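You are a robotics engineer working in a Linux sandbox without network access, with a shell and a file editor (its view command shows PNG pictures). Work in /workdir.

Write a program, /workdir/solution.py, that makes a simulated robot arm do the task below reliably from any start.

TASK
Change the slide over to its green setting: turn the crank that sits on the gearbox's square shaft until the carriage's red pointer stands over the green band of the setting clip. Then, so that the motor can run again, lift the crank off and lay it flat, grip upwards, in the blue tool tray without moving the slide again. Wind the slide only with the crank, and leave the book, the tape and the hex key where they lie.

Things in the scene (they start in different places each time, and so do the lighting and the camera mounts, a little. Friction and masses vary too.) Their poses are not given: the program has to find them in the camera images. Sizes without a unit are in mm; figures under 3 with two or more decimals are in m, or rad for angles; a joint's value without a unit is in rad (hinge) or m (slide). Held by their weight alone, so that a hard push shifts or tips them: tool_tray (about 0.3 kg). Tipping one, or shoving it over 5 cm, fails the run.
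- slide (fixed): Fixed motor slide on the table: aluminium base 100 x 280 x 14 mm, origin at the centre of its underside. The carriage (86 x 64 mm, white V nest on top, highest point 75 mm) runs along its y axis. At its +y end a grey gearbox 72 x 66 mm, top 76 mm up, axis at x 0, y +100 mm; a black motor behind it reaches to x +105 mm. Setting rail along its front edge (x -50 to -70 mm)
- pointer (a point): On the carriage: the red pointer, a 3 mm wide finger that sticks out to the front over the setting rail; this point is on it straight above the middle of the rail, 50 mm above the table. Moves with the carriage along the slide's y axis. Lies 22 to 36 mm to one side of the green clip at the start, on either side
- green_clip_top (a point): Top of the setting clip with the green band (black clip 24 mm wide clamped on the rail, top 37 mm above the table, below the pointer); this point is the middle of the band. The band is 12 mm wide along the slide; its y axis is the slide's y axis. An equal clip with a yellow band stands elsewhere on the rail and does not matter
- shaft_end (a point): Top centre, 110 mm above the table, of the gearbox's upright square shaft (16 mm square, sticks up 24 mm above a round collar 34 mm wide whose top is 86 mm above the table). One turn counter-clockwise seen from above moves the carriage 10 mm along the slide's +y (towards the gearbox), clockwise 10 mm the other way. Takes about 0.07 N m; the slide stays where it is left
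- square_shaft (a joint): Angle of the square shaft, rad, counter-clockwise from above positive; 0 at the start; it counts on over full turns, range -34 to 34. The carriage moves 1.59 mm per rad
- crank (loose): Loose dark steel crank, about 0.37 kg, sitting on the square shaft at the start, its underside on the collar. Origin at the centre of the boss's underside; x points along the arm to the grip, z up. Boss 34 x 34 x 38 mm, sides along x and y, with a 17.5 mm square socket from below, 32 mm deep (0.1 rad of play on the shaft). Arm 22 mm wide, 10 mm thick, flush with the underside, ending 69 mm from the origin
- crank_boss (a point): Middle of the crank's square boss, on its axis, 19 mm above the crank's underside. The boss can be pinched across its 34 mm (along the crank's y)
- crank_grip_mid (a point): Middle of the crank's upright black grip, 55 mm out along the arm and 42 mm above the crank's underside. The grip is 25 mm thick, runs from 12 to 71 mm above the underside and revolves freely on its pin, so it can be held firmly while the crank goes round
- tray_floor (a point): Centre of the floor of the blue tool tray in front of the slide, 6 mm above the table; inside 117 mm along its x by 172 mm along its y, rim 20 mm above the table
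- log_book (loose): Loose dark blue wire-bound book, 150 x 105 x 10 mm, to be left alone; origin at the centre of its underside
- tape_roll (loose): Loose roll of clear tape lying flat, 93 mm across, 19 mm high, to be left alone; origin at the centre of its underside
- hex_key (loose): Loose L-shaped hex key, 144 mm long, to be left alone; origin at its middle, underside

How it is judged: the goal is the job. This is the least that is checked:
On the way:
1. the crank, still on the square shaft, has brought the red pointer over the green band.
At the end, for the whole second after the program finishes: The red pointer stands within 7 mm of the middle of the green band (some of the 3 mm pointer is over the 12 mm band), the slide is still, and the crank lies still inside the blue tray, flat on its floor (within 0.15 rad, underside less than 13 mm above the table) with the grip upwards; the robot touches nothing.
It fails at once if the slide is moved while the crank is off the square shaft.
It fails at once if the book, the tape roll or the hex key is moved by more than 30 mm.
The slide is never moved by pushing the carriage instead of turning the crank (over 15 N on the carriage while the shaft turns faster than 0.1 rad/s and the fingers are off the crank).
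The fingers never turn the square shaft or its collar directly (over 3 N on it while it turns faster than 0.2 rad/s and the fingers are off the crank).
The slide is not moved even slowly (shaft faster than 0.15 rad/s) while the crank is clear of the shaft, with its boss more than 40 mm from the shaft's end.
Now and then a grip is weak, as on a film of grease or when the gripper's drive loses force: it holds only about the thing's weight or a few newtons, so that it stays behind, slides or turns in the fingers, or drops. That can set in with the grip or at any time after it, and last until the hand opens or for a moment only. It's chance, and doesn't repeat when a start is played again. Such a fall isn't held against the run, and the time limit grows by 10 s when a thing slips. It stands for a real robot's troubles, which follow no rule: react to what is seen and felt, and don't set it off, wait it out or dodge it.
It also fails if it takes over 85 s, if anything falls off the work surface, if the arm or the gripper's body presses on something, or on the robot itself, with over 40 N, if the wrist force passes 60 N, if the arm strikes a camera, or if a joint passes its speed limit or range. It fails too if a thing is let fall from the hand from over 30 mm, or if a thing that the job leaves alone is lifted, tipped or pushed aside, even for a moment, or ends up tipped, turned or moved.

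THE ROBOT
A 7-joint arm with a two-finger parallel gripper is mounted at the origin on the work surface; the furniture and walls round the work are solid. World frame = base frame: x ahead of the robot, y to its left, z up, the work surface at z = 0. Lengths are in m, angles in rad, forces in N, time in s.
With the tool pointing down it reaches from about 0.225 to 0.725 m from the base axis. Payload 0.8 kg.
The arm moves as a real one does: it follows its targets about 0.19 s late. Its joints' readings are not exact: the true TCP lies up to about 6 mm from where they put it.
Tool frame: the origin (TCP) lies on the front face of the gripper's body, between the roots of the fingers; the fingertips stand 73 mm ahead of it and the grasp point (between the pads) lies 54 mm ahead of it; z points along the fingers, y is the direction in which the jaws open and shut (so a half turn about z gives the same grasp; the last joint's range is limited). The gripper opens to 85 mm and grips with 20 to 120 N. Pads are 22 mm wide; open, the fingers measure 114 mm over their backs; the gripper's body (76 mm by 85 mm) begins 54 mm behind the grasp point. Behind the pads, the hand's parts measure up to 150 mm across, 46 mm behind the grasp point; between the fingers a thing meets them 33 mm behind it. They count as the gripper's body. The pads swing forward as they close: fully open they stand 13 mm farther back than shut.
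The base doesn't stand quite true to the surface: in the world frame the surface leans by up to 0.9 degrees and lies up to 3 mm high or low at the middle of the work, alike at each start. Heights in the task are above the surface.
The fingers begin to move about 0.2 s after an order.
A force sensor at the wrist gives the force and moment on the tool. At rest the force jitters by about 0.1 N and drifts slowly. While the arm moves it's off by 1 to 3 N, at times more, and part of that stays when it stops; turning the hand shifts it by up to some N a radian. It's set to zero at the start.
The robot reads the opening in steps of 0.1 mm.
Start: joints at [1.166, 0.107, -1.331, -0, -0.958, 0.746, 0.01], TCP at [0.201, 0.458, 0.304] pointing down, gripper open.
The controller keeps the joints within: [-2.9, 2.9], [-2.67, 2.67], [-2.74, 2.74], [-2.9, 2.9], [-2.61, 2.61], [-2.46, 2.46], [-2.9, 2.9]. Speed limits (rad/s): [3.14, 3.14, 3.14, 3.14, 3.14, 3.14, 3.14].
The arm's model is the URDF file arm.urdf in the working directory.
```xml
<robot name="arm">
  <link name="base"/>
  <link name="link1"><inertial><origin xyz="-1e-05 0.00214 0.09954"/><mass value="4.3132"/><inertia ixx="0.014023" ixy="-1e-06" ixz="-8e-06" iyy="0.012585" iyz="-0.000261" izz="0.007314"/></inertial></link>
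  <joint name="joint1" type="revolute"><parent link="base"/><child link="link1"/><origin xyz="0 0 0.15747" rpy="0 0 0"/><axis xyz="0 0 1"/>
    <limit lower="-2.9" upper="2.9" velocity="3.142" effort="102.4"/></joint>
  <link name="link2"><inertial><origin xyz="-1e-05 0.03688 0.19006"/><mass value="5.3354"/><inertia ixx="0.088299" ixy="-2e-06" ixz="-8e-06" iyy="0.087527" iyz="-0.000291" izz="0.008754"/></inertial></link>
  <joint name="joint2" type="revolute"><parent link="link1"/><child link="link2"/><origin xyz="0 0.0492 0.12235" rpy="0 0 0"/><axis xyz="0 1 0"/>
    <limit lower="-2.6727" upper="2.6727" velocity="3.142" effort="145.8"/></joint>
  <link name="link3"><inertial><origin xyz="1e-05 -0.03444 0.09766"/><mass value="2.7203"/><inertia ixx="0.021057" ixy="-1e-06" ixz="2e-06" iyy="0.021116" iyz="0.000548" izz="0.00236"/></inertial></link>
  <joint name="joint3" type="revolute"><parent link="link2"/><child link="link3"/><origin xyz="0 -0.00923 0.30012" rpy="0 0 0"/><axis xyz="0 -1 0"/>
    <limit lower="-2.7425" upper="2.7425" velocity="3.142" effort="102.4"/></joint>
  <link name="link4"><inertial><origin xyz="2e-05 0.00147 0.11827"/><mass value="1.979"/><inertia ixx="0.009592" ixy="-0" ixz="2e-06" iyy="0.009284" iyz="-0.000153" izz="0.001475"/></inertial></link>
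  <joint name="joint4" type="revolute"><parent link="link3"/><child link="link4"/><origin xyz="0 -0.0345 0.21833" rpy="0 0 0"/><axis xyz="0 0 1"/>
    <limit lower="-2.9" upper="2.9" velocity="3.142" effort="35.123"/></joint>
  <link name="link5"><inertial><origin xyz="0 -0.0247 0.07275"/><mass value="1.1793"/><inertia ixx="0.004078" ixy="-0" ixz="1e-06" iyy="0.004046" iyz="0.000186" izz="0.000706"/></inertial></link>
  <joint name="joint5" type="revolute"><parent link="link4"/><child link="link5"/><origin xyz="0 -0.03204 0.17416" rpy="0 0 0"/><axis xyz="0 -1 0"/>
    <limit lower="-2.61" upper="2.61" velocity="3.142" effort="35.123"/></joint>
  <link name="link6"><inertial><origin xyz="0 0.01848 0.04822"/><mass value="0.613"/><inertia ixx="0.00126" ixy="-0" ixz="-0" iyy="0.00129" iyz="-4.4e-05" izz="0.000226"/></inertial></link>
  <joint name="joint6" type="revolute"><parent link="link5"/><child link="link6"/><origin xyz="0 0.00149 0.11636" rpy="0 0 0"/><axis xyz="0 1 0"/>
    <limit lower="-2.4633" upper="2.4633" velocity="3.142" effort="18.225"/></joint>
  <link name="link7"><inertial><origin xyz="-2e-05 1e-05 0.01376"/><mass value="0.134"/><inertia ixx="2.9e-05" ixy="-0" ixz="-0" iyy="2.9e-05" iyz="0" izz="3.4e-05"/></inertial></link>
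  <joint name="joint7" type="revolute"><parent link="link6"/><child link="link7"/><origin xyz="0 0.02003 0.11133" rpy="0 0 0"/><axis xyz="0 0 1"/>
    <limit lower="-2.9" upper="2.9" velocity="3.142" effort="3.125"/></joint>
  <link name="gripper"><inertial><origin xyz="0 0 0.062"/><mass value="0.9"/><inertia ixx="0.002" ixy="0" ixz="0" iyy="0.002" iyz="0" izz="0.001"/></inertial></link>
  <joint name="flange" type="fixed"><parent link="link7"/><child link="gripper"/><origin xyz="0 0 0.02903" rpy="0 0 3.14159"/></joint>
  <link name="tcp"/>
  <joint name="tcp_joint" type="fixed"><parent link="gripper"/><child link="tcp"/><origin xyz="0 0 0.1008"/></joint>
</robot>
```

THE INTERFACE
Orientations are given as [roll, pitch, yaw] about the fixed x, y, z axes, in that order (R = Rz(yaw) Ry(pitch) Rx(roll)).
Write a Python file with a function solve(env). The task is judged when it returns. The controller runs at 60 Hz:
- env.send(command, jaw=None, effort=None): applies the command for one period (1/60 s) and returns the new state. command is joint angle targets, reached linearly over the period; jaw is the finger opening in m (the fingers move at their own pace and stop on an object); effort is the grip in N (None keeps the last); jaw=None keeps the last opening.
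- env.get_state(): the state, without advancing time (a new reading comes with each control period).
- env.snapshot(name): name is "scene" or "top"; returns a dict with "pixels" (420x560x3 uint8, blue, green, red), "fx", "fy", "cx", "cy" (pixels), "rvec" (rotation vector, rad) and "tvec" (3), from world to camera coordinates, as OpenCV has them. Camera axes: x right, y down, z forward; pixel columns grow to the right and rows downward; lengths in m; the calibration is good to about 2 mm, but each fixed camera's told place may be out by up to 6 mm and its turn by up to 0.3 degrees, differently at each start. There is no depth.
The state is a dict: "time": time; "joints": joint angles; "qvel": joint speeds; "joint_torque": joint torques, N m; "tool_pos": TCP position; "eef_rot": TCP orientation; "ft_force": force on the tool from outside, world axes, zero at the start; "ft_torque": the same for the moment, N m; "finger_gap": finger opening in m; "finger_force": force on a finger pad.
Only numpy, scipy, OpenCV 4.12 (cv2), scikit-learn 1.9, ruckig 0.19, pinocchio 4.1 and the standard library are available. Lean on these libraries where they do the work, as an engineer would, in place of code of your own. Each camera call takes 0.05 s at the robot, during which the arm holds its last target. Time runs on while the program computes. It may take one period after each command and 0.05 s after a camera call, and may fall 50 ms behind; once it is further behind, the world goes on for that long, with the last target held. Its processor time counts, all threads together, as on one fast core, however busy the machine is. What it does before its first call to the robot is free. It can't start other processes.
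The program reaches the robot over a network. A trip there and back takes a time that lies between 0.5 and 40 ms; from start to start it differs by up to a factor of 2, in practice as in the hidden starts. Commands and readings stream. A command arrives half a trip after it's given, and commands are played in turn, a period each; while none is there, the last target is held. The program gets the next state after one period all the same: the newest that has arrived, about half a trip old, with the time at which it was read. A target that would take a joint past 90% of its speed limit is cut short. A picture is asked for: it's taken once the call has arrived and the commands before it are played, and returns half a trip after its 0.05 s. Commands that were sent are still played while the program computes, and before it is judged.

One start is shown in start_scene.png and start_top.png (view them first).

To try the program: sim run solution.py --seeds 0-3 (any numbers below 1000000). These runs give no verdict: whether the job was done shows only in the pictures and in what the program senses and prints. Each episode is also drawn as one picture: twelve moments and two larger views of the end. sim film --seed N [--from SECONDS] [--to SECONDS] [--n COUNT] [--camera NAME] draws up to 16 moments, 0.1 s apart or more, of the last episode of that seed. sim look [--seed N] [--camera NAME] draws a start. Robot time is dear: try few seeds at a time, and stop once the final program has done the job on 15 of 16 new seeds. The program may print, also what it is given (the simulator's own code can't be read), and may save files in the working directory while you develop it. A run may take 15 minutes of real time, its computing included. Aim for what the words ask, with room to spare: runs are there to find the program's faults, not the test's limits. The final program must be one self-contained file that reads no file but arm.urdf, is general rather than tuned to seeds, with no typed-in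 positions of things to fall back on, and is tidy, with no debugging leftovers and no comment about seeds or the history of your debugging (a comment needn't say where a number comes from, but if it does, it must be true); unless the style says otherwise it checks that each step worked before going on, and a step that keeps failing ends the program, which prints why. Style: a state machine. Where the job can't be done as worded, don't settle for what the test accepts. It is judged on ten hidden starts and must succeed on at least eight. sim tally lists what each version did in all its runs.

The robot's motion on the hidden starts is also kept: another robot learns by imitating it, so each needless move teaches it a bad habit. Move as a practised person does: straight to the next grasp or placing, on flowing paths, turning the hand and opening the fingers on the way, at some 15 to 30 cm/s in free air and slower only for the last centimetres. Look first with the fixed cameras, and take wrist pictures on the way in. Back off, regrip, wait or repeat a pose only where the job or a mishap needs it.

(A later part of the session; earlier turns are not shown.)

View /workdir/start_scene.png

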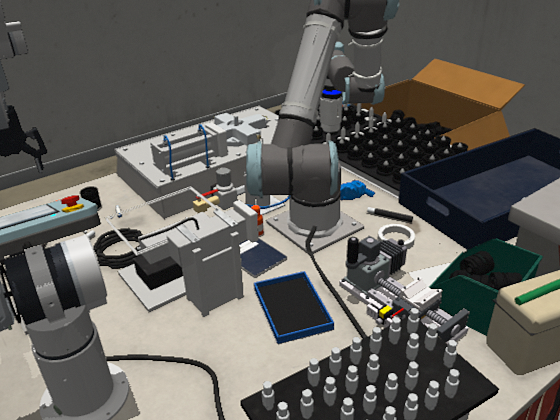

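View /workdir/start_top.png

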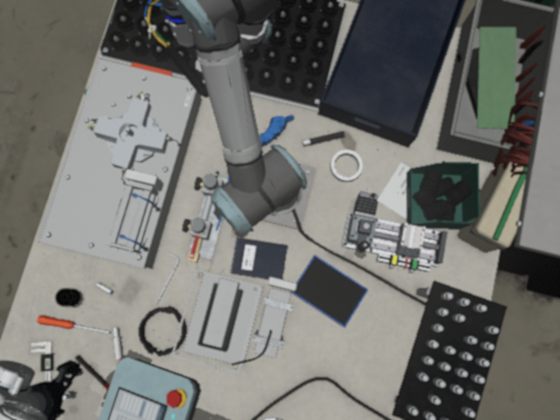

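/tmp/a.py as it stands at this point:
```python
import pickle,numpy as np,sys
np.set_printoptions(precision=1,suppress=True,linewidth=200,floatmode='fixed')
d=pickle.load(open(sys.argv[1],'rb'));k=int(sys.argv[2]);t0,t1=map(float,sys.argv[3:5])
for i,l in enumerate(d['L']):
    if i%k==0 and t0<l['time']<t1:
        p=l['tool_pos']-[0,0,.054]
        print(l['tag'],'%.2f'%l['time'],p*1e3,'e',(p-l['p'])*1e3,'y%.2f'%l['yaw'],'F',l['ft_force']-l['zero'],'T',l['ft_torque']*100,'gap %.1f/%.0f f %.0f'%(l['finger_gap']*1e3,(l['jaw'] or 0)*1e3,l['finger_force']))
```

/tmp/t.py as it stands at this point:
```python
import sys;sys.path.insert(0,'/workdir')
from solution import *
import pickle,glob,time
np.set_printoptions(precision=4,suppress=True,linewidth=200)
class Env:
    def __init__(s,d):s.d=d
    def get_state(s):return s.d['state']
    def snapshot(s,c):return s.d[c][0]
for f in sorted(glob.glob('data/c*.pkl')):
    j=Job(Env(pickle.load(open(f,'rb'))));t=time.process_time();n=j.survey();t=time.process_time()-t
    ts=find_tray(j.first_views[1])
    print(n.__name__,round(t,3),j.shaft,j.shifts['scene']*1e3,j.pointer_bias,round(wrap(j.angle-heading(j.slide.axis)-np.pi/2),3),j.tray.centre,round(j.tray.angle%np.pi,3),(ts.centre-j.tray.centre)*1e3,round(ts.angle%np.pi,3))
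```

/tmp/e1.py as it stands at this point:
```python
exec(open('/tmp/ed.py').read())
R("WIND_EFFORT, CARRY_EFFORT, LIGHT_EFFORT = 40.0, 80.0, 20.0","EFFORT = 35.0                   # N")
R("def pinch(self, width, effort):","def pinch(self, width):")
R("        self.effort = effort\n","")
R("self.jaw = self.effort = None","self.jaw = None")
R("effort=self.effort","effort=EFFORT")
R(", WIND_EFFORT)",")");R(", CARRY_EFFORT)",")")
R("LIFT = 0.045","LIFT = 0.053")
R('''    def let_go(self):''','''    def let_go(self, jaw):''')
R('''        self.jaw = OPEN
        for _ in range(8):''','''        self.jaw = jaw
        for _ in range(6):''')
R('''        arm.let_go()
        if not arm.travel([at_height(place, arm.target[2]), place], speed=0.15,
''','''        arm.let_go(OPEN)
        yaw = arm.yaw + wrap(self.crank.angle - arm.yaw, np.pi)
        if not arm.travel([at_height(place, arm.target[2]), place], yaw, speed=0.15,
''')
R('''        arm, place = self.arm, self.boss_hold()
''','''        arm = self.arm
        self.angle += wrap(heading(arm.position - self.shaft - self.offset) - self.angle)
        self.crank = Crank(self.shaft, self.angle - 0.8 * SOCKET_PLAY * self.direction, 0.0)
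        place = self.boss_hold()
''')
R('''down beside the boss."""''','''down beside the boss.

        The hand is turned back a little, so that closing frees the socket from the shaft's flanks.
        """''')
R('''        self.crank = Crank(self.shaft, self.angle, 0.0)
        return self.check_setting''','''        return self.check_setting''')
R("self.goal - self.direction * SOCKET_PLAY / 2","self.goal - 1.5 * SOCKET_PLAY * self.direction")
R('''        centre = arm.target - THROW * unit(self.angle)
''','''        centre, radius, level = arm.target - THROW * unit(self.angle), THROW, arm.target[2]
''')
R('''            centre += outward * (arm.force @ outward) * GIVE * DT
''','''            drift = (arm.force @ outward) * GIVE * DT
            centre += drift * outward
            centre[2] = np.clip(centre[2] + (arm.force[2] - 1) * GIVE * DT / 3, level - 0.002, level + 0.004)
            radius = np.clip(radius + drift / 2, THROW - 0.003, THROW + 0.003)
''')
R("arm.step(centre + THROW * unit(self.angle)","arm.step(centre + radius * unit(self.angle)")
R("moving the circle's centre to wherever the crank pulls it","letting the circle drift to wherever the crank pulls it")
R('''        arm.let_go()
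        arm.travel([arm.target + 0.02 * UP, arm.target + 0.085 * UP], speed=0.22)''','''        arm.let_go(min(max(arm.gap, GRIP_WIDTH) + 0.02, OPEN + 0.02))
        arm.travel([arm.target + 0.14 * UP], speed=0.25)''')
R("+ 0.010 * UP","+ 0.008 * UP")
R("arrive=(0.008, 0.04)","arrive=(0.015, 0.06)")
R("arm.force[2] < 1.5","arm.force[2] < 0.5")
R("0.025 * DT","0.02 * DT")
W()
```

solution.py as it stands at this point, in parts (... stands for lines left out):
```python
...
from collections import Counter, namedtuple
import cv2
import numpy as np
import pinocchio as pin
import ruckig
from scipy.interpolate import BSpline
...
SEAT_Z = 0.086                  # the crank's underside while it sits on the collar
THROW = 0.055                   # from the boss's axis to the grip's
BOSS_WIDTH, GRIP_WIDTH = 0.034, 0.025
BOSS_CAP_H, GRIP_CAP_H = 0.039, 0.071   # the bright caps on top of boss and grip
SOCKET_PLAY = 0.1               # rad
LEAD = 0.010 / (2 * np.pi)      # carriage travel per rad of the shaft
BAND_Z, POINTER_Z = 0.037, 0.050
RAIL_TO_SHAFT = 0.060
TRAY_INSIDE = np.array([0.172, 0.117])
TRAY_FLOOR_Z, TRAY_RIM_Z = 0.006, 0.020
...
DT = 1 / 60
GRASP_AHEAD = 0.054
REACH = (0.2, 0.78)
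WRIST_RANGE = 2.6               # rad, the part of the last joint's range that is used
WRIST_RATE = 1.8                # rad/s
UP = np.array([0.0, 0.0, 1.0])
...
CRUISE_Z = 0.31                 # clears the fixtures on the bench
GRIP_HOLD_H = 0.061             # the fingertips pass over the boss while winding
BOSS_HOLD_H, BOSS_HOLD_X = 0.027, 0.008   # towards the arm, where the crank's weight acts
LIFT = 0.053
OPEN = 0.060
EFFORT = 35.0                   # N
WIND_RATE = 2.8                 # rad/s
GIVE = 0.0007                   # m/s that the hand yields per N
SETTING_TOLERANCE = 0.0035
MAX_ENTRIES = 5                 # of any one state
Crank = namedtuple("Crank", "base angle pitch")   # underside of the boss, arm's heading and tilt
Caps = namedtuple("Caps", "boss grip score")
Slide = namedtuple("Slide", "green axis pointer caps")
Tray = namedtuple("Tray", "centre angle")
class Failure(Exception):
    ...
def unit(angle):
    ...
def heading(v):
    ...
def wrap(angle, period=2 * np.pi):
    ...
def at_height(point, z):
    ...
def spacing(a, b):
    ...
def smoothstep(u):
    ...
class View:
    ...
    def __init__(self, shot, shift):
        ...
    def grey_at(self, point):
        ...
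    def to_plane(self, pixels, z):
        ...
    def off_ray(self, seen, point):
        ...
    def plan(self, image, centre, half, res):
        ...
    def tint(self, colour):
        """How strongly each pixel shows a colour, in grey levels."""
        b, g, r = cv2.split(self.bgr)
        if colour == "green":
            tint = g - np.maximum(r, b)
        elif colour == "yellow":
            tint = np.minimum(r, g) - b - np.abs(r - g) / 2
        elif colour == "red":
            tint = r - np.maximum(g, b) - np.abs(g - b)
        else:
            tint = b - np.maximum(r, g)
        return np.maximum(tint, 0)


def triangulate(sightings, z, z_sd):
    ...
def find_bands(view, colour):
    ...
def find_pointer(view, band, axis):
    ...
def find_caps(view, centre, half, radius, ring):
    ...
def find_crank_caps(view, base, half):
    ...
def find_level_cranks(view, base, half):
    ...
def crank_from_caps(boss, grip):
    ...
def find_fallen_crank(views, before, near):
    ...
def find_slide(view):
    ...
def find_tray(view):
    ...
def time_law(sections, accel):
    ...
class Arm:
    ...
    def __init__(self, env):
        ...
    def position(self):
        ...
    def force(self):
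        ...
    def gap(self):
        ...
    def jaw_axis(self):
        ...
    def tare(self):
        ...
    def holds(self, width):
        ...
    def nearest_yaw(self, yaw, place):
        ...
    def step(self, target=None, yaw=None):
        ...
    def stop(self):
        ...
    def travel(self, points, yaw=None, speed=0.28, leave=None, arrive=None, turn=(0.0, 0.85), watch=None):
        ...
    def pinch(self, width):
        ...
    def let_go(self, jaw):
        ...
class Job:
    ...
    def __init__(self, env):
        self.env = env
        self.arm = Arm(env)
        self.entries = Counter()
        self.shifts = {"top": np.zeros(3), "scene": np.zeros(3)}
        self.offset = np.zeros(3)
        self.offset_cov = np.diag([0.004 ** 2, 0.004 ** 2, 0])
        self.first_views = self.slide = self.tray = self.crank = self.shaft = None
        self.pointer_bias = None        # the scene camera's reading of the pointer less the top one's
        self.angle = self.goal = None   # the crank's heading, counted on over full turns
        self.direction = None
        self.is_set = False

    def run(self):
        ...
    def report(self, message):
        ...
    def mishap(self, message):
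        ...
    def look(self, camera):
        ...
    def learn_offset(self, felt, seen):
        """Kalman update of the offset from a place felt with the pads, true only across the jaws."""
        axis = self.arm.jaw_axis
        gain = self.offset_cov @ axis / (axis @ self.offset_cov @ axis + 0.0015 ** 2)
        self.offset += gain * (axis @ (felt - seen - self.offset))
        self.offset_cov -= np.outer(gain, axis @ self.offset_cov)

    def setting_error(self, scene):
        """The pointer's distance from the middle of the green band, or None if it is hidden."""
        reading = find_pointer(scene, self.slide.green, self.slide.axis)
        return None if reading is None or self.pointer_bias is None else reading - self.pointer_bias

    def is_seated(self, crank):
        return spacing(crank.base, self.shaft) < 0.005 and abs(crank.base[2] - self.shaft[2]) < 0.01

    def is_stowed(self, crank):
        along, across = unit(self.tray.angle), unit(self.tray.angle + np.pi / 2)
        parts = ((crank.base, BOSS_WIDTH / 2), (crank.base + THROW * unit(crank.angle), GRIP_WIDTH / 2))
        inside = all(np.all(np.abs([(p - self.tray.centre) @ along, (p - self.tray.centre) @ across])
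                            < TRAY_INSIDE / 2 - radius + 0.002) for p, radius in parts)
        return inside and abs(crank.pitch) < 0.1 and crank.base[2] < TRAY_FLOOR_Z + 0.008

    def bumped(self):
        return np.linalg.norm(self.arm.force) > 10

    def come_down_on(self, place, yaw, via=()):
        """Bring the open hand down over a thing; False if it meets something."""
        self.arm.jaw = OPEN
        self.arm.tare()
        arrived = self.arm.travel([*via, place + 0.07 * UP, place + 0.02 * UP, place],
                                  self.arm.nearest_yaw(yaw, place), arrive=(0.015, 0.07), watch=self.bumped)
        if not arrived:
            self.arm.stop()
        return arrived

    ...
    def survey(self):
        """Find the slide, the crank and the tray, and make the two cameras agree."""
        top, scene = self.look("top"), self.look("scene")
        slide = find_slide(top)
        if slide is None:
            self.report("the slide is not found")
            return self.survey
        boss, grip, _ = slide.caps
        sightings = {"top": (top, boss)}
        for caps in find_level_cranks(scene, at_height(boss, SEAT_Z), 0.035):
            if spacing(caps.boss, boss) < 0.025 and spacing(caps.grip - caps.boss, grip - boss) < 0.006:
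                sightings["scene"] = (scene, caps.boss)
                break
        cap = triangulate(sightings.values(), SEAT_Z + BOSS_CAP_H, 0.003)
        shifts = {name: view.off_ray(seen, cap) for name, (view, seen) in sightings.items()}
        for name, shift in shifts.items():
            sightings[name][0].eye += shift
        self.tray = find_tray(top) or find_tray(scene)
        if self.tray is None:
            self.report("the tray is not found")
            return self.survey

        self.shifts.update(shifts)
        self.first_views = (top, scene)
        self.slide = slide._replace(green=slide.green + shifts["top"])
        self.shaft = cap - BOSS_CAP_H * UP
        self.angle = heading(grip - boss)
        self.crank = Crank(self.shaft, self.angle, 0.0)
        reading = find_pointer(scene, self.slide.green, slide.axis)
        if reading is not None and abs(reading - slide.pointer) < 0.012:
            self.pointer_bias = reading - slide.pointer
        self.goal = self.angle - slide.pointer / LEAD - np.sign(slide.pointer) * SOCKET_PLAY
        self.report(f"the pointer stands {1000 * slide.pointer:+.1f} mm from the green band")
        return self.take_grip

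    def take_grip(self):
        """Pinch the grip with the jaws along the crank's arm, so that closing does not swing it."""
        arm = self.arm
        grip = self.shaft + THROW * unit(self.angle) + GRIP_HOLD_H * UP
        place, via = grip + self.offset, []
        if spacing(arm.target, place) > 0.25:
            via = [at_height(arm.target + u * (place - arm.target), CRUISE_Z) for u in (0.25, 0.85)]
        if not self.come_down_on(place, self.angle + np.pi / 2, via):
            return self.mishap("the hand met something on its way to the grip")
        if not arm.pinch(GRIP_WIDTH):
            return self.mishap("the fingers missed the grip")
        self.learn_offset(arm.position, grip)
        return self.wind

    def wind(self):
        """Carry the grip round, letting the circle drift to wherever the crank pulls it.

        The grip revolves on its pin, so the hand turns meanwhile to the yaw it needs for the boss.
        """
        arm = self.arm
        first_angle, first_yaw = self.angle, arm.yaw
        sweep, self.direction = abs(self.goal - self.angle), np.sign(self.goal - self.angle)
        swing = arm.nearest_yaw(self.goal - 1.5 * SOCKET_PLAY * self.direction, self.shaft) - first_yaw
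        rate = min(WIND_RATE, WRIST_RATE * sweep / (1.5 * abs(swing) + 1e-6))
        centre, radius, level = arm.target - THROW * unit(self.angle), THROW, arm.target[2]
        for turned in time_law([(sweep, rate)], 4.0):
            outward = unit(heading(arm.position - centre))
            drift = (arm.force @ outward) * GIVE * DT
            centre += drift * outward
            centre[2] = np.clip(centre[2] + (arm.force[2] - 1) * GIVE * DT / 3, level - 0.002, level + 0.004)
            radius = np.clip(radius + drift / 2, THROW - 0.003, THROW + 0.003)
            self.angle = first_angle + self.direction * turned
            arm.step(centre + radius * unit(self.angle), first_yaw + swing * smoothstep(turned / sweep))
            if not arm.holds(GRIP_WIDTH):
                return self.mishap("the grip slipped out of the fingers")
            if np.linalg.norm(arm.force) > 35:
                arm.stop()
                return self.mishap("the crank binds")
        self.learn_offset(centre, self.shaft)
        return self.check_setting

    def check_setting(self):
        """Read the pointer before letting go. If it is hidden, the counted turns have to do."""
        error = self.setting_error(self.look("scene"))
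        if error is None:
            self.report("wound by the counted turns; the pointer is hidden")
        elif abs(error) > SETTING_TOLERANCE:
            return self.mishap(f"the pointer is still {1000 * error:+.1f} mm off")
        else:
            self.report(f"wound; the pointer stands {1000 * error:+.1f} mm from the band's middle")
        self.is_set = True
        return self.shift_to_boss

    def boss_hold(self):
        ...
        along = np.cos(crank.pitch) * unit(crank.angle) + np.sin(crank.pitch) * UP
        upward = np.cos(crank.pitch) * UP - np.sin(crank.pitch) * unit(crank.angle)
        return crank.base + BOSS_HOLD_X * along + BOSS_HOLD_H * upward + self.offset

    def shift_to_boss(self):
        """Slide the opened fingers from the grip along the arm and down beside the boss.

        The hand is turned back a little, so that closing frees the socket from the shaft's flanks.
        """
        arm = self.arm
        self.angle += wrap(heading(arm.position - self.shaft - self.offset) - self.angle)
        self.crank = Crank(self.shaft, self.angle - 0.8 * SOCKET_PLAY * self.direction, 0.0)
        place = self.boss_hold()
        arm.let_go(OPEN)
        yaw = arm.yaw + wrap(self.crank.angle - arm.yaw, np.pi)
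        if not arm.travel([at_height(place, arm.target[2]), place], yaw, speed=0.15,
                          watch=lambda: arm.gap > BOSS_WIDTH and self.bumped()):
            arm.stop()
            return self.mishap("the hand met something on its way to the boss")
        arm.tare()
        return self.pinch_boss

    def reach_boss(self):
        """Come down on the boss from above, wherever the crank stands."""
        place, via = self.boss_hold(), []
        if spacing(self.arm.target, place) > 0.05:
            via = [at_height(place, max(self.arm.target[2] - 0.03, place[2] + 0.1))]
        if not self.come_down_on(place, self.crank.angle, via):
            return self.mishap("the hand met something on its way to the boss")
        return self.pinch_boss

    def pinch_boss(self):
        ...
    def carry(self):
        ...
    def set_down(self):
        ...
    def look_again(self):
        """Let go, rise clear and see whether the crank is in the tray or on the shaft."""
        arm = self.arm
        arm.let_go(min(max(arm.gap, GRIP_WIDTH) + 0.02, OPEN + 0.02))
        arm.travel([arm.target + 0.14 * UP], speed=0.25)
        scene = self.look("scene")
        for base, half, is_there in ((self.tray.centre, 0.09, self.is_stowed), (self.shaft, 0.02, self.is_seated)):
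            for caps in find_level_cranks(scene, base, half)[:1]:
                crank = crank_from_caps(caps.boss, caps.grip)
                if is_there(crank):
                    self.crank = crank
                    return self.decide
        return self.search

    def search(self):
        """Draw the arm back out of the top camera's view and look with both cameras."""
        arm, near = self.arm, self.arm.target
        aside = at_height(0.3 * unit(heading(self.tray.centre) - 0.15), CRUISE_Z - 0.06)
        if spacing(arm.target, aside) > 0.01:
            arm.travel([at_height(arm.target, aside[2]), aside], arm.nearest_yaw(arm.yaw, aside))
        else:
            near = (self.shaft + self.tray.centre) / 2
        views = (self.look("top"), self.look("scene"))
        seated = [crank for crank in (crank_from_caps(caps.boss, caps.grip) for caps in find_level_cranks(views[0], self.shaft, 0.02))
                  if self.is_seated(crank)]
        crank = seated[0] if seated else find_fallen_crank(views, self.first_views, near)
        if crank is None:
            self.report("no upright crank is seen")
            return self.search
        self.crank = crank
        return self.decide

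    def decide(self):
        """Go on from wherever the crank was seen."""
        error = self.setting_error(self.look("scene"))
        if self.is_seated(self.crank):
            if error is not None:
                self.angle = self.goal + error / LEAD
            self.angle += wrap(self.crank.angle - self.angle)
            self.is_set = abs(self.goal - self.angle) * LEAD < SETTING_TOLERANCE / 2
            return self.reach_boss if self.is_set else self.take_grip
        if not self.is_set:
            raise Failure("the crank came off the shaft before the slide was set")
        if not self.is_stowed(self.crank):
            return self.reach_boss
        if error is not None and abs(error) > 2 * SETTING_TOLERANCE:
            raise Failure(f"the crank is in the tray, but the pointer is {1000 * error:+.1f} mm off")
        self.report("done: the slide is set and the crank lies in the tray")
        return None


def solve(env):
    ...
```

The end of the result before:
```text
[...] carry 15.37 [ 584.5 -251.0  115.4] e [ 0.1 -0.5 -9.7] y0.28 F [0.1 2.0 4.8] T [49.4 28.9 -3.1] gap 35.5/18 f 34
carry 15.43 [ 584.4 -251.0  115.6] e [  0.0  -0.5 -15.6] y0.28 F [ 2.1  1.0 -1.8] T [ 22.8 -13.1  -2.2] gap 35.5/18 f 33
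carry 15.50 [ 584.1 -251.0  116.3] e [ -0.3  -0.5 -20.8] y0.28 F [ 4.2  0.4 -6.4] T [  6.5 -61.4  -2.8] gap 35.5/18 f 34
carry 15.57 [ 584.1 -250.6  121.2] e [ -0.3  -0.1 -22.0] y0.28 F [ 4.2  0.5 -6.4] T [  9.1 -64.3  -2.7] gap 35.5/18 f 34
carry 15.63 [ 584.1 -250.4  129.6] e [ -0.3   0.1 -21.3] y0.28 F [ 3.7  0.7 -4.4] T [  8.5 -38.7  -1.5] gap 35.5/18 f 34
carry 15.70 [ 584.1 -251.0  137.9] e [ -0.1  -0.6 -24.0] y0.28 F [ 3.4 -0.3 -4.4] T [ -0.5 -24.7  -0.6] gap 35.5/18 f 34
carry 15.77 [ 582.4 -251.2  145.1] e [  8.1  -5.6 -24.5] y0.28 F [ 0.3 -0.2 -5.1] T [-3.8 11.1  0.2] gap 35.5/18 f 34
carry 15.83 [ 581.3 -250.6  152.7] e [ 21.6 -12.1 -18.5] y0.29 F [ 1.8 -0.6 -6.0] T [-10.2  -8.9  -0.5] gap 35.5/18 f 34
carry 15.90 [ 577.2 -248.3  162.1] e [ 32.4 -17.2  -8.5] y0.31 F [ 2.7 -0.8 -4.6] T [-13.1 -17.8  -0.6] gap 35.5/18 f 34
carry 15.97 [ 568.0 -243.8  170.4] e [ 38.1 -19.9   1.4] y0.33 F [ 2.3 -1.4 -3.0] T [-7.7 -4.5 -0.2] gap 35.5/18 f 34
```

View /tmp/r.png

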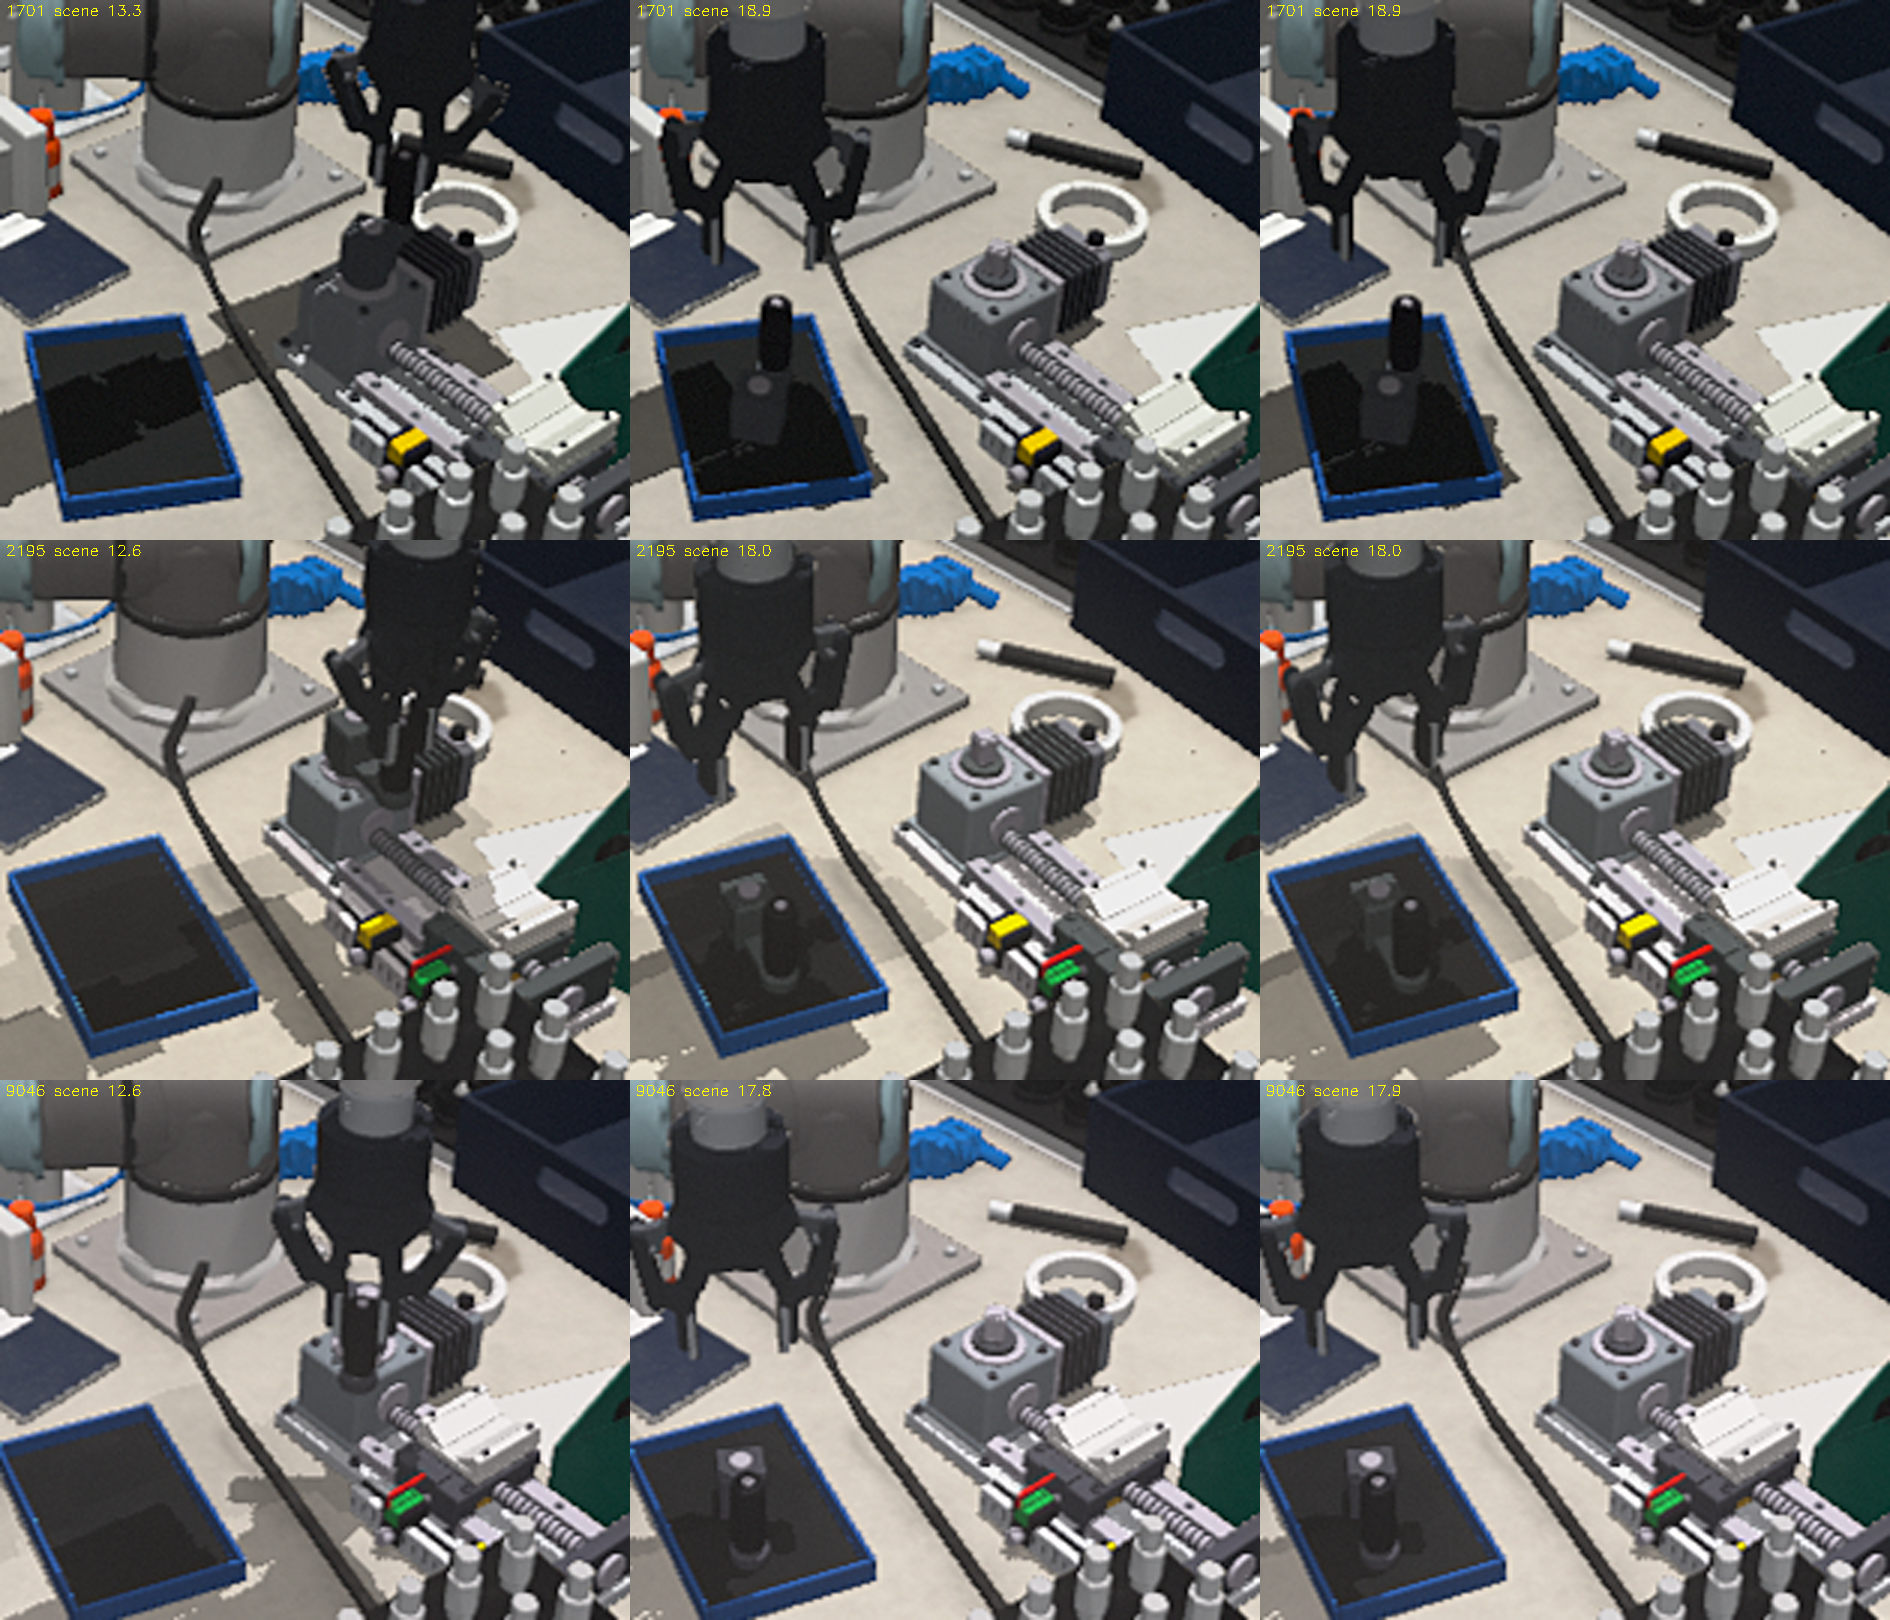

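```bash
cd /workdir; python /tmp/a.py data/r15112710.pkl 2 12.9 15.3; sim film --seed 8 --from 13.2 --to 15.5 --n 12
```

```text
pinch_boss 12.93 [ 581.8 -201.6  115.0] e [0.5 0.4 1.0] y1.51 F [0.1 0.4 0.4] T [-2.5  1.3 -0.1] gap 48.6/32 f 0
pinch_boss 12.96 [ 581.7 -201.6  114.8] e [0.4 0.3 0.9] y1.51 F [0.0 0.3 0.5] T [-2.3  1.7  0.3] gap 46.0/29 f 0
pinch_boss 12.99 [ 581.7 -201.7  114.7] e [0.4 0.3 0.7] y1.51 F [-0.0  0.3  0.4] T [-2.2  2.0  0.6] gap 43.3/27 f 0
pinch_boss 13.03 [ 581.7 -201.8  114.6] e [0.4 0.2 0.7] y1.51 F [0.2 0.2 0.5] T [-2.5  0.7  0.1] gap 40.6/24 f 0
pinch_boss 13.06 [ 581.7 -201.8  114.5] e [0.3 0.2 0.5] y1.51 F [0.0 0.3 0.4] T [-2.0  1.1  0.4] gap 37.9/21 f 0
pinch_boss 13.09 [ 581.4 -201.8  114.5] e [0.0 0.2 0.5] y1.51 F [-1.2  0.6  5.5] T [-2.1 15.3  0.0] gap 35.4/19 f 11
pinch_boss 13.12 [ 581.6 -201.9  114.9] e [0.3 0.1 0.9] y1.51 F [ 0.1  0.7 -1.3] T [ 9.3  3.9 -1.3] gap 34.6/18 f 35
pinch_boss 13.16 [ 581.8 -201.8  114.7] e [0.5 0.1 0.7] y1.51 F [-0.2  0.6  4.4] T [ 6.5 13.8 -0.4] gap 34.6/18 f 35
pinch_boss 13.19 [ 581.8 -201.8  114.7] e [0.5 0.2 0.7] y1.51 F [-0.1  0.5  2.3] T [ 0.4  3.2 -0.6] gap 34.6/18 f 35
carry 13.22 [ 581.8 -201.8  114.7] e [0.5 0.1 0.7] y1.51 F [-0.2  0.8  1.7] T [ 6.7  7.0 -0.4] gap 34.6/18 f 35
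carry 13.26 [ 581.8 -201.9  114.7] e [0.5 0.1 0.4] y1.51 F [-0.1  0.9  2.1] T [ 8.2  8.2 -0.6] gap 34.6/18 f 35
carry 13.29 [ 581.8 -201.8  114.7] e [ 0.5  0.1 -0.3] y1.51 F [-0.1  0.8  1.8] T [4.1 4.7 0.2] gap 34.6/18 f 35
carry 13.32 [ 581.8 -201.8  114.7] e [ 0.5  0.1 -1.8] y1.51 F [-0.2  0.8  2.7] T [ 5.6 10.4  0.9] gap 34.6/18 f 35
carry 13.36 [ 581.7 -201.8  114.7] e [ 0.5  0.1 -4.0] y1.51 F [-0.1  0.9  1.7] T [ 9.5  4.5 -0.5] gap 34.6/18 f 35
carry 13.39 [ 581.8 -201.9  114.7] e [ 0.5  0.1 -6.6] y1.51 F [-0.2  0.9  2.4] T [11.1  7.2  0.1] gap 34.6/18 f 35
carry 13.43 [ 581.8 -201.8  114.7] e [ 0.5  0.1 -9.6] y1.51 F [-0.1  0.9  2.0] T [9.4 5.6 0.3] gap 34.6/18 f 35
carry 13.46 [ 582.1 -201.7  114.7] e [  0.8   0.3 -12.6] y1.51 F [1.9 1.2 1.6] T [ 14.1 -17.0   0.2] gap 33.4/18 f 44
carry 13.49 [ 581.7 -201.6  114.7] e [  0.4   0.4 -15.6] y1.51 F [ 1.3 -0.2 -1.1] T [ -6.5 -16.3   1.5] gap 33.4/18 f 44
carry 13.53 [ 581.5 -201.6  115.0] e [  0.2   0.4 -18.3] y1.51 F [ 3.3 -0.3 -4.1] T [ -6.2 -56.5   4.4] gap 33.4/18 f 44
carry 13.56 [ 581.5 -201.7  116.2] e [  0.2   0.3 -20.2] y1.51 F [ 3.9 -0.1 -4.7] T [ -1.1 -72.9   5.6] gap 33.4/18 f 44
carry 13.59 [ 581.5 -201.6  118.4] e [  0.2   0.3 -20.9] y1.51 F [ 4.0  0.2 -4.6] T [ -7.8 -76.5   6.7] gap 33.4/18 f 44
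carry 13.62 [ 581.6 -201.6  121.8] e [  0.3   0.4 -20.6] y1.51 F [ 3.6  0.1 -3.5] T [-10.4 -67.1   5.4] gap 33.4/18 f 44
carry 13.66 [ 581.6 -201.6  125.7] e [  0.3   0.4 -19.9] y1.51 F [ 2.8  0.6 -3.4] T [ -5.1 -59.0   4.2] gap 33.4/18 f 44
carry 13.69 [ 581.5 -201.7  129.9] e [  0.2   0.3 -19.6] y1.51 F [ 2.5  0.5 -3.2] T [  1.3 -50.7   4.0] gap 33.4/18 f 44
carry 13.72 [ 581.5 -201.7  133.7] e [  0.2   0.2 -20.3] y1.51 F [ 1.6  0.6 -3.1] T [  2.5 -47.0   3.3] gap 33.4/18 f 44
carry 13.76 [ 581.3 -201.7  137.2] e [  0.1   0.2 -22.2] y1.51 F [ 2.4  0.8 -2.2] T [ -3.8 -28.7   1.0] gap 33.4/18 f 44
carry 13.79 [ 580.1 -201.6  140.5] e [  0.2   0.0 -25.0] y1.51 F [-0.1  0.4 -2.3] T [-6.5 -0.2 -0.1] gap 33.4/18 f 44
carry 13.82 [ 578.8 -201.5  143.6] e [  4.6  -1.1 -25.8] y1.51 F [-0.7  0.9 -2.8] T [ 0.1 10.9  0.0] gap 33.4/18 f 44
carry 13.86 [ 578.2 -201.6  147.1] e [ 11.4  -2.8 -24.2] y1.51 F [-1.0  0.1 -2.6] T [-3.1 10.5  0.1] gap 33.4/18 f 44
carry 13.89 [ 578.4 -201.8  151.0] e [ 19.5  -4.7 -20.8] y1.51 F [ 0.7  0.2 -3.2] T [-6.3 -7.0  0.1] gap 33.4/18 f 44
carry 13.93 [ 577.8 -201.8  155.5] e [ 27.1  -6.5 -16.2] y1.50 F [ 2.0  0.1 -3.6] T [-10.9 -21.2  -0.9] gap 33.4/18 f 44
carry 13.96 [ 575.7 -201.3  160.7] e [ 33.1  -7.7 -10.6] y1.50 F [ 1.8 -0.1 -2.6] T [ -6.9 -21.0  -0.1] gap 33.4/18 f 44
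carry 13.99 [ 571.8 -200.5  165.7] e [37.3 -8.7 -4.7] y1.49 F [ 1.8  0.4 -1.6] T [ -5.3 -13.4   0.0] gap 33.4/18 f 44
carry 14.03 [ 566.7 -199.5  169.9] e [40.3 -9.4  0.6] y1.49 F [ 0.7  0.9 -0.1] T [-4.8 -7.2  0.3] gap 33.4/18 f 44
carry 14.06 [ 560.9 -198.4  172.6] e [ 42.5 -10.1   4.8] y1.48 F [ 0.4  0.4 -1.1] T [-6.3 -8.4  0.4] gap 33.4/18 f 44
carry 14.09 [ 554.1 -197.0  173.8] e [ 43.7 -10.4   7.9] y1.47 F [ 0.2  0.8 -1.8] T [-7.0 -8.5  0.2] gap 33.4/18 f 44
carry 14.12 [ 546.6 -195.3  173.9] e [ 44.0 -10.4  10.1] y1.46 F [ 0.2  0.3 -1.6] T [-5.5 -4.7 -0.1] gap 33.4/18 f 44
carry 14.16 [ 538.6 -193.5  173.4] e [ 43.8 -10.3  12.0] y1.46 F [-0.6 -0.1 -2.7] T [-3.7  1.4  0.8] gap 33.4/18 f 44
carry 14.19 [ 530.6 -191.7  172.4] e [ 43.5 -10.2  13.9] y1.45 F [-0.4  0.6 -1.9] T [-2.2  5.1  0.3] gap 33.4/18 f 44
carry 14.22 [ 522.8 -190.0  171.3] e [ 43.2 -10.1  15.9] y1.44 F [ 0.2  0.2 -2.0] T [-2.8  4.7 -0.1] gap 33.4/18 f 44
carry 14.26 [ 515.2 -188.4  170.1] e [ 43.1 -10.1  18.0] y1.43 F [ 0.3  0.3 -2.3] T [-3.0  2.8  0.6] gap 33.4/18 f 44
carry 14.29 [ 507.7 -186.8  168.5] e [ 42.9 -10.2  20.0] y1.42 F [ 0.1  0.7 -2.3] T [-3.9  1.9  0.2] gap 33.4/18 f 44
carry 14.32 [ 500.2 -185.2  166.6] e [ 42.7 -10.1  22.0] y1.41 F [ 0.6  0.7 -1.5] T [-3.3  1.4  0.6] gap 33.4/18 f 44
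carry 14.36 [ 492.7 -183.6  164.3] e [ 42.2 -10.0  23.8] y1.41 F [-0.0  1.6 -2.1] T [-3.4  2.2  0.6] gap 33.4/18 f 44
carry 14.39 [ 485.2 -181.9  161.6] e [41.2 -9.8 26.0] y1.40 F [ 0.6  0.6 -1.9] T [-2.7  1.9  0.8] gap 33.4/18 f 44
carry 14.43 [ 477.7 -180.3  158.5] e [39.7 -9.5 28.6] y1.39 F [ 0.2 -0.1 -2.1] T [-2.9  3.4  0.4] gap 33.4/18 f 44
carry 14.46 [ 470.3 -178.7  155.0] e [37.5 -9.0 31.6] y1.38 F [-0.2  0.8 -2.3] T [-2.4  5.0  0.0] gap 33.4/18 f 44
carry 14.49 [ 463.2 -177.2  151.3] e [34.9 -8.5 34.8] y1.38 F [-0.5  0.0 -2.3] T [-2.6  7.6  0.4] gap 33.4/18 f 44
carry 14.53 [ 456.6 -175.8  147.1] e [32.1 -7.9 38.0] y1.37 F [-0.1  1.0 -1.8] T [-1.9  8.2  0.5] gap 33.4/18 f 44
carry 14.56 [ 450.5 -174.5  142.4] e [29.1 -7.3 40.9] y1.37 F [-1.1  1.4 -1.5] T [-1.6  8.9 -0.0] gap 33.4/18 f 44
carry 14.59 [ 444.8 -173.2  137.1] e [26.0 -6.6 43.1] y1.36 F [-0.5  1.0 -1.4] T [-1.6  8.2 -0.1] gap 33.4/18 f 44
carry 14.62 [ 439.7 -172.1  131.1] e [22.8 -5.9 44.4] y1.36 F [-0.5  0.2 -2.4] T [-2.8  7.4 -0.1] gap 33.4/18 f 44
carry 14.66 [ 434.9 -171.1  124.5] e [19.4 -5.1 44.4] y1.36 F [-0.8  0.3 -2.2] T [-4.6  4.1  0.5] gap 33.4/18 f 44
carry 14.69 [ 430.4 -170.0  117.5] e [15.8 -4.3 43.2] y1.36 F [-0.9  0.0 -2.2] T [-2.0 10.6  0.3] gap 33.4/18 f 44
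carry 14.72 [ 426.4 -169.0  110.3] e [12.5 -3.5 40.8] y1.35 F [-0.7  0.9 -3.0] T [-2.1 12.6 -0.0] gap 33.4/18 f 44
carry 14.76 [ 423.3 -168.3  103.0] e [ 9.8 -2.8 37.6] y1.35 F [-0.5  1.0 -3.4] T [-1.3 10.5 -0.1] gap 33.4/18 f 44
carry 14.79 [ 420.8 -167.7   96.1] e [ 7.7 -2.3 33.9] y1.35 F [-0.7  1.4 -3.9] T [-2.9  8.2 -0.3] gap 33.4/18 f 44
carry 14.82 [ 418.8 -167.3   89.9] e [ 5.8 -1.9 30.3] y1.35 F [-0.5  1.1 -4.3] T [-2.7  5.6  0.5] gap 33.4/18 f 44
carry 14.86 [ 417.2 -166.9   84.6] e [ 4.4 -1.6 27.2] y1.35 F [-1.6  0.2 -3.8] T [-1.6 11.4 -0.2] gap 33.4/18 f 44
carry 14.89 [ 416.3 -166.7   79.9] e [ 3.6 -1.4 24.5] y1.35 F [-1.6  0.1 -4.1] T [-1.2  9.1 -0.5] gap 33.4/18 f 44
carry 14.93 [ 415.9 -166.7   75.7] e [ 3.3 -1.4 22.3] y1.35 F [-0.5  0.1 -2.9] T [-3.1  6.4 -0.1] gap 33.4/18 f 44
carry 14.96 [ 415.8 -166.8   71.7] e [ 3.3 -1.5 20.3] y1.35 F [ 0.0  0.4 -2.6] T [-5.2  0.6 -0.7] gap 33.4/18 f 44
carry 14.99 [ 415.5 -166.7   68.1] e [ 3.1 -1.5 18.6] y1.35 F [-0.2  0.5 -2.3] T [-5.4 -0.6 -0.8] gap 33.4/18 f 44
carry 15.03 [ 415.0 -166.6   64.7] e [ 2.7 -1.3 17.3] y1.35 F [ 0.1 -0.3 -2.2] T [-4.4  1.3  0.5] gap 33.4/18 f 44
carry 15.06 [ 414.5 -166.4   61.5] e [ 2.1 -1.1 16.1] y1.35 F [-0.6  0.5 -2.5] T [-3.3  4.1 -0.0] gap 33.4/18 f 44
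carry 15.09 [ 414.0 -166.2   58.5] e [ 1.7 -1.0 14.9] y1.35 F [-0.0  0.7 -2.8] T [-2.9  4.7 -0.0] gap 33.4/18 f 44
carry 15.12 [ 413.7 -166.1   55.7] e [ 1.4 -0.9 13.5] y1.35 F [-0.2  0.6 -3.2] T [-3.6  4.6 -0.1] gap 33.4/18 f 44
carry 15.16 [ 413.5 -166.0   53.1] e [ 1.2 -0.8 11.7] y1.35 F [-0.1  0.5 -3.0] T [-3.5  3.1 -0.2] gap 33.4/18 f 44
carry 15.19 [ 413.3 -165.9   50.7] e [ 1.0 -0.7  9.6] y1.35 F [-0.3  0.4 -3.3] T [-4.8  1.9 -0.3] gap 33.4/18 f 44
carry 15.22 [ 413.2 -165.9   48.5] e [ 0.8 -0.6  7.5] y1.35 F [ 0.0  0.4 -3.3] T [-3.7  0.9  0.5] gap 33.4/18 f 44
set_down 15.26 [ 412.9 -165.8   46.5] e [ 0.6 -0.5  5.8] y1.35 F [ 0.1  0.4 -3.0] T [-4.5  1.2 -0.6] gap 33.4/18 f 44
set_down 15.29 [ 412.6 -165.6   44.9] e [ 0.3 -0.4  4.9] y1.35 F [-0.1  0.7 -3.1] T [-3.6  1.9 -0.3] gap 33.4/18 f 44
picture: /workdir/pics/part_0_8.png
```

```bash
cd /workdir; cat > /tmp/e2.py <<'E'
exec(open('/tmp/ed.py').read())
R("0.8 * SOCKET_PLAY * self.direction","0.25 * SOCKET_PLAY * self.direction")
R("The hand is turned back a little, so that closing frees the socket from the shaft's flanks.","The hand is turned back a trifle, so that closing does not drive the shaft any further.")
R("self.goal - 1.5 * SOCKET_PLAY * self.direction","self.goal - SOCKET_PLAY * self.direction")
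R('''< 4:
                break
''','''< 7:
                break
        self.target[2] = self.position[2]
''')
R("tint = r - np.maximum(g, b) - np.abs(g - b)","tint = r - 1.08 * np.maximum(g, b) - np.abs(g - b)")
R('''    def setting_error(self, scene):
        """The pointer's distance from the middle of the green band, or None if it is hidden."""
        reading = find_pointer(scene, self.slide.green, self.slide.axis)
        return None if reading is None or self.pointer_bias is None else reading - self.pointer_bias
''','''    def setting_error(self):
        """The pointer's distance from the middle of the green band, or None if no camera sees it."""
        for camera, bias in self.pointer_bias.items():
            reading = find_pointer(self.look(camera), self.slide.green, self.slide.axis)
            if reading is not None:
                return reading - bias
        return None
''')
R("self.pointer_bias = None        # the scene camera's reading of the pointer less the top one's","self.pointer_bias = {}          # each camera's first reading of the pointer less the top one's")
R('''            self.pointer_bias = reading - slide.pointer
''','''            self.pointer_bias["scene"] = reading - slide.pointer
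        self.pointer_bias["top"] = 0.0
''')
s=s.replace('self.setting_error(self.look("scene"))','self.setting_error()')
R('''        seated = [crank for crank in (crank_from_caps(caps.boss, caps.grip) for caps in find_level_cranks(views[0], self.shaft, 0.02))
                  if self.is_seated(crank)]
        crank = seated[0] if seated else find_fallen_crank(views, self.first_views, near)
        if crank is None:
            self.report("no upright crank is seen")
            return self.search
        self.crank = crank
        return self.decide
''','''        self.crank = find_fallen_crank(views, self.first_views, near) or self.find_in_place(views[0])
        if self.crank is None:
            self.report("no upright crank is seen")
            return self.search
        return self.decide
''')
R('''        scene = self.look("scene")
        for base, half, is_there in ((self.tray.centre, 0.09, self.is_stowed), (self.shaft, 0.02, self.is_seated)):
            for caps in find_level_cranks(scene, base, half)[:1]:
                crank = crank_from_caps(caps.boss, caps.grip)
                if is_there(crank):
                    self.crank = crank
                    return self.decide
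        return self.search
''','''        self.crank = self.find_in_place(self.look("scene"))
        return self.decide if self.crank else self.search
''')
R('''    def bumped(self):''','''    def find_in_place(self, view):
        """The crank, if it is on the shaft or in the tray: there its height is known, so one view does."""
        places = ((self.tray.centre, 0.09, self.is_stowed), (self.shaft, 0.02, self.is_seated))
        for base, half, is_there in places:
            for caps in find_level_cranks(view, base, half)[:1]:
                crank = crank_from_caps(caps.boss, caps.grip)
                if caps.score > 0.4 and is_there(crank):
                    return crank
        return None

    def bumped(self):''')
R('''            if error is not None:
                self.angle = self.goal + error / LEAD
            self.angle += wrap(self.crank.angle - self.angle)
''','''            self.angle += wrap(self.crank.angle - self.angle)
            if error is not None:
                self.goal = self.angle - error / LEAD
''')
R('''        self.report("done: the slide is set and the crank lies in the tray")''','''        pointer = "is hidden" if error is None else f"stands {1000 * error:+.1f} mm from the band's middle"
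        self.report(f"done: the crank lies in the tray and the pointer {pointer}")''')
R("def come_down_on(self, place, yaw, via=()):","def come_down_on(self, place, yaw, via, slow_stretch):")
R('''self.arm.nearest_yaw(yaw, place), arrive=(0.015, 0.07), watch=self.bumped)''','''self.arm.nearest_yaw(yaw, place), arrive=(slow_stretch, 0.07),
                                  watch=self.bumped)''')
R("self.angle + np.pi / 2, via)","self.angle + np.pi / 2, via, 0.015)")
R("self.crank.angle, via)","self.crank.angle, via, 0.035)")
W()
E
python /tmp/e2.py; cat > /tmp/v.py <<'E'
import sys;sys.path.insert(0,'/workdir')
from solution import *
import pickle,glob
for f in sys.argv[1:]:
    d=pickle.load(open(f,'rb'));print(f[-12:])
    for c,t,p in d['pics']:
        v=View(p,d['shifts'][c]);r=find_pointer(v,d['green'],d['axis'])
        red=v.plan(v.tint('red'),at_height(d['green'],.05),.04,.001).max()
        a=[round(x.score,2) for x in find_level_cranks(v,d['tray'][0],.09)[:2]];b=[round(x.score,2) for x in find_level_cranks(v,d['shaft'],.02)[:2]]
        print('   %s %.1f'%(c,t),r and round(r*1e3,1),'red %.0f'%red,'tray',*a,'shaft',*b)
E
python /tmp/v.py data/r1*.pkl | awk '!s[$0]++'; python /tmp/t.py | grep -c take_grip
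```

```text
14974972.pkl
   top 0.1 22.1 red 57 tray shaft 1.56 0.83
   scene 0.1 21.5 red 193 tray shaft 1.31 0.96
   scene 10.6 -0.8 red 206 tray shaft 0.84 0.83
   scene 15.8 -0.8 red 198 tray 1.09 0.79 shaft
   top 17.2 -0.3 red 45 tray shaft 0.65
   scene 17.2 -0.8 red 197 tray 1.51 1.16 shaft
   scene 17.3 -0.8 red 200 tray 1.51 1.16 shaft
14976309.pkl
   top 0.1 34.6 red 56 tray shaft 1.26 0.5
   scene 0.1 33.6 red 226 tray 0.78 0.69 shaft 1.39 1.15
   scene 13.2 -1.2 red 233 tray 0.78 0.64 shaft 0.79
   scene 18.5 -1.3 red 241 tray 1.45 1.21 shaft 0.97 0.94
   scene 18.5 -1.3 red 239 tray 1.46 1.21 shaft 0.97 0.94
15079308.pkl
   top 0.1 -28.5 red 48 tray shaft 1.48
   scene 0.1 -27.7 red 252 tray shaft 1.49 1.3
   scene 11.8 0.4 red 248 tray shaft 0.8 0.71
   scene 17.2 0.4 red 251 tray 1.18 1.08 shaft
   scene 17.3 0.4 red 248 tray 1.19 1.19 shaft
15080161.pkl
   top 0.1 26.1 red 51 tray shaft 1.51
   scene 0.1 25.4 red 217 tray shaft 1.64 1.01
   scene 11.4 -0.6 red 214 tray shaft 1.16 1.09
   scene 16.9 -0.7 red 220 tray 2.01 1.38 shaft
   scene 16.9 -0.7 red 221 tray 2.01 1.38 shaft
15081701.pkl
   top 0.1 34.4 red 63 tray shaft 1.34 0.71
   scene 0.1 35.1 red 208 tray 0.78 0.77 shaft 1.7 0.58
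   scene 13.3 None red 1 tray shaft 0.87
   scene 18.9 None red 2 tray 1.56 1.18 shaft
   scene 18.9 None red 0 tray 1.56 1.17 shaft
15082195.pkl
   top 0.1 27.7 red 56 tray shaft 1.44 0.6
   scene 0.1 27.4 red 200 tray shaft 1.4
   scene 12.6 -0.3 red 202 tray shaft 1.42 1.0
   scene 18.0 -0.3 red 215 tray 1.37 0.52 shaft
   scene 18.0 -0.3 red 218 tray 1.34 0.5 shaft
15107873.pkl
   top 0.1 29.1 red 45 tray shaft 1.35
   scene 0.1 27.6 red 217 tray 0.89 0.79 shaft 1.33 0.53
   scene 11.9 -1.3 red 234 tray 0.74 0.72 shaft 1.28 1.26
   scene 17.3 -1.3 red 231 tray 1.48 0.75 shaft
   scene 17.3 -1.3 red 232 tray 1.51 0.75 shaft
15109046.pkl
   top 0.1 -31.0 red 37 tray shaft 1.28
   scene 0.1 -29.5 red 198 tray shaft 1.52
   scene 12.6 1.6 red 204 tray shaft 1.2 1.05
   scene 17.8 1.6 red 205 tray 1.65 1.24 shaft
   scene 17.9 1.6 red 203 tray 1.67 1.23 shaft
15112710.pkl
   top 0.1 -27.9 red 55 tray shaft 1.45
   scene 0.1 -26.7 red 192 tray 0.72 0.42 shaft 1.47 1.22
   scene 11.7 0.8 red 209 tray 0.27 0.25 shaft 0.59
   scene 16.9 0.9 red 205 tray 1.35 0.92 shaft 0.64 0.52
   scene 17.0 0.9 red 206 tray 1.35 0.92 shaft 0.64 0.52
15113800.pkl
   top 0.1 -34.8 red 50 tray shaft 1.54 0.87
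   scene 0.1 -36.7 red 226 tray shaft 1.61 1.12
   scene 13.4 -1.7 red 135 tray 0.3 shaft 1.61 1.26
   scene 18.8 -1.4 red 235 tray 1.78 1.0 shaft
   scene 18.8 -1.4 red 239 tray 1.78 1.05 shaft
12
```

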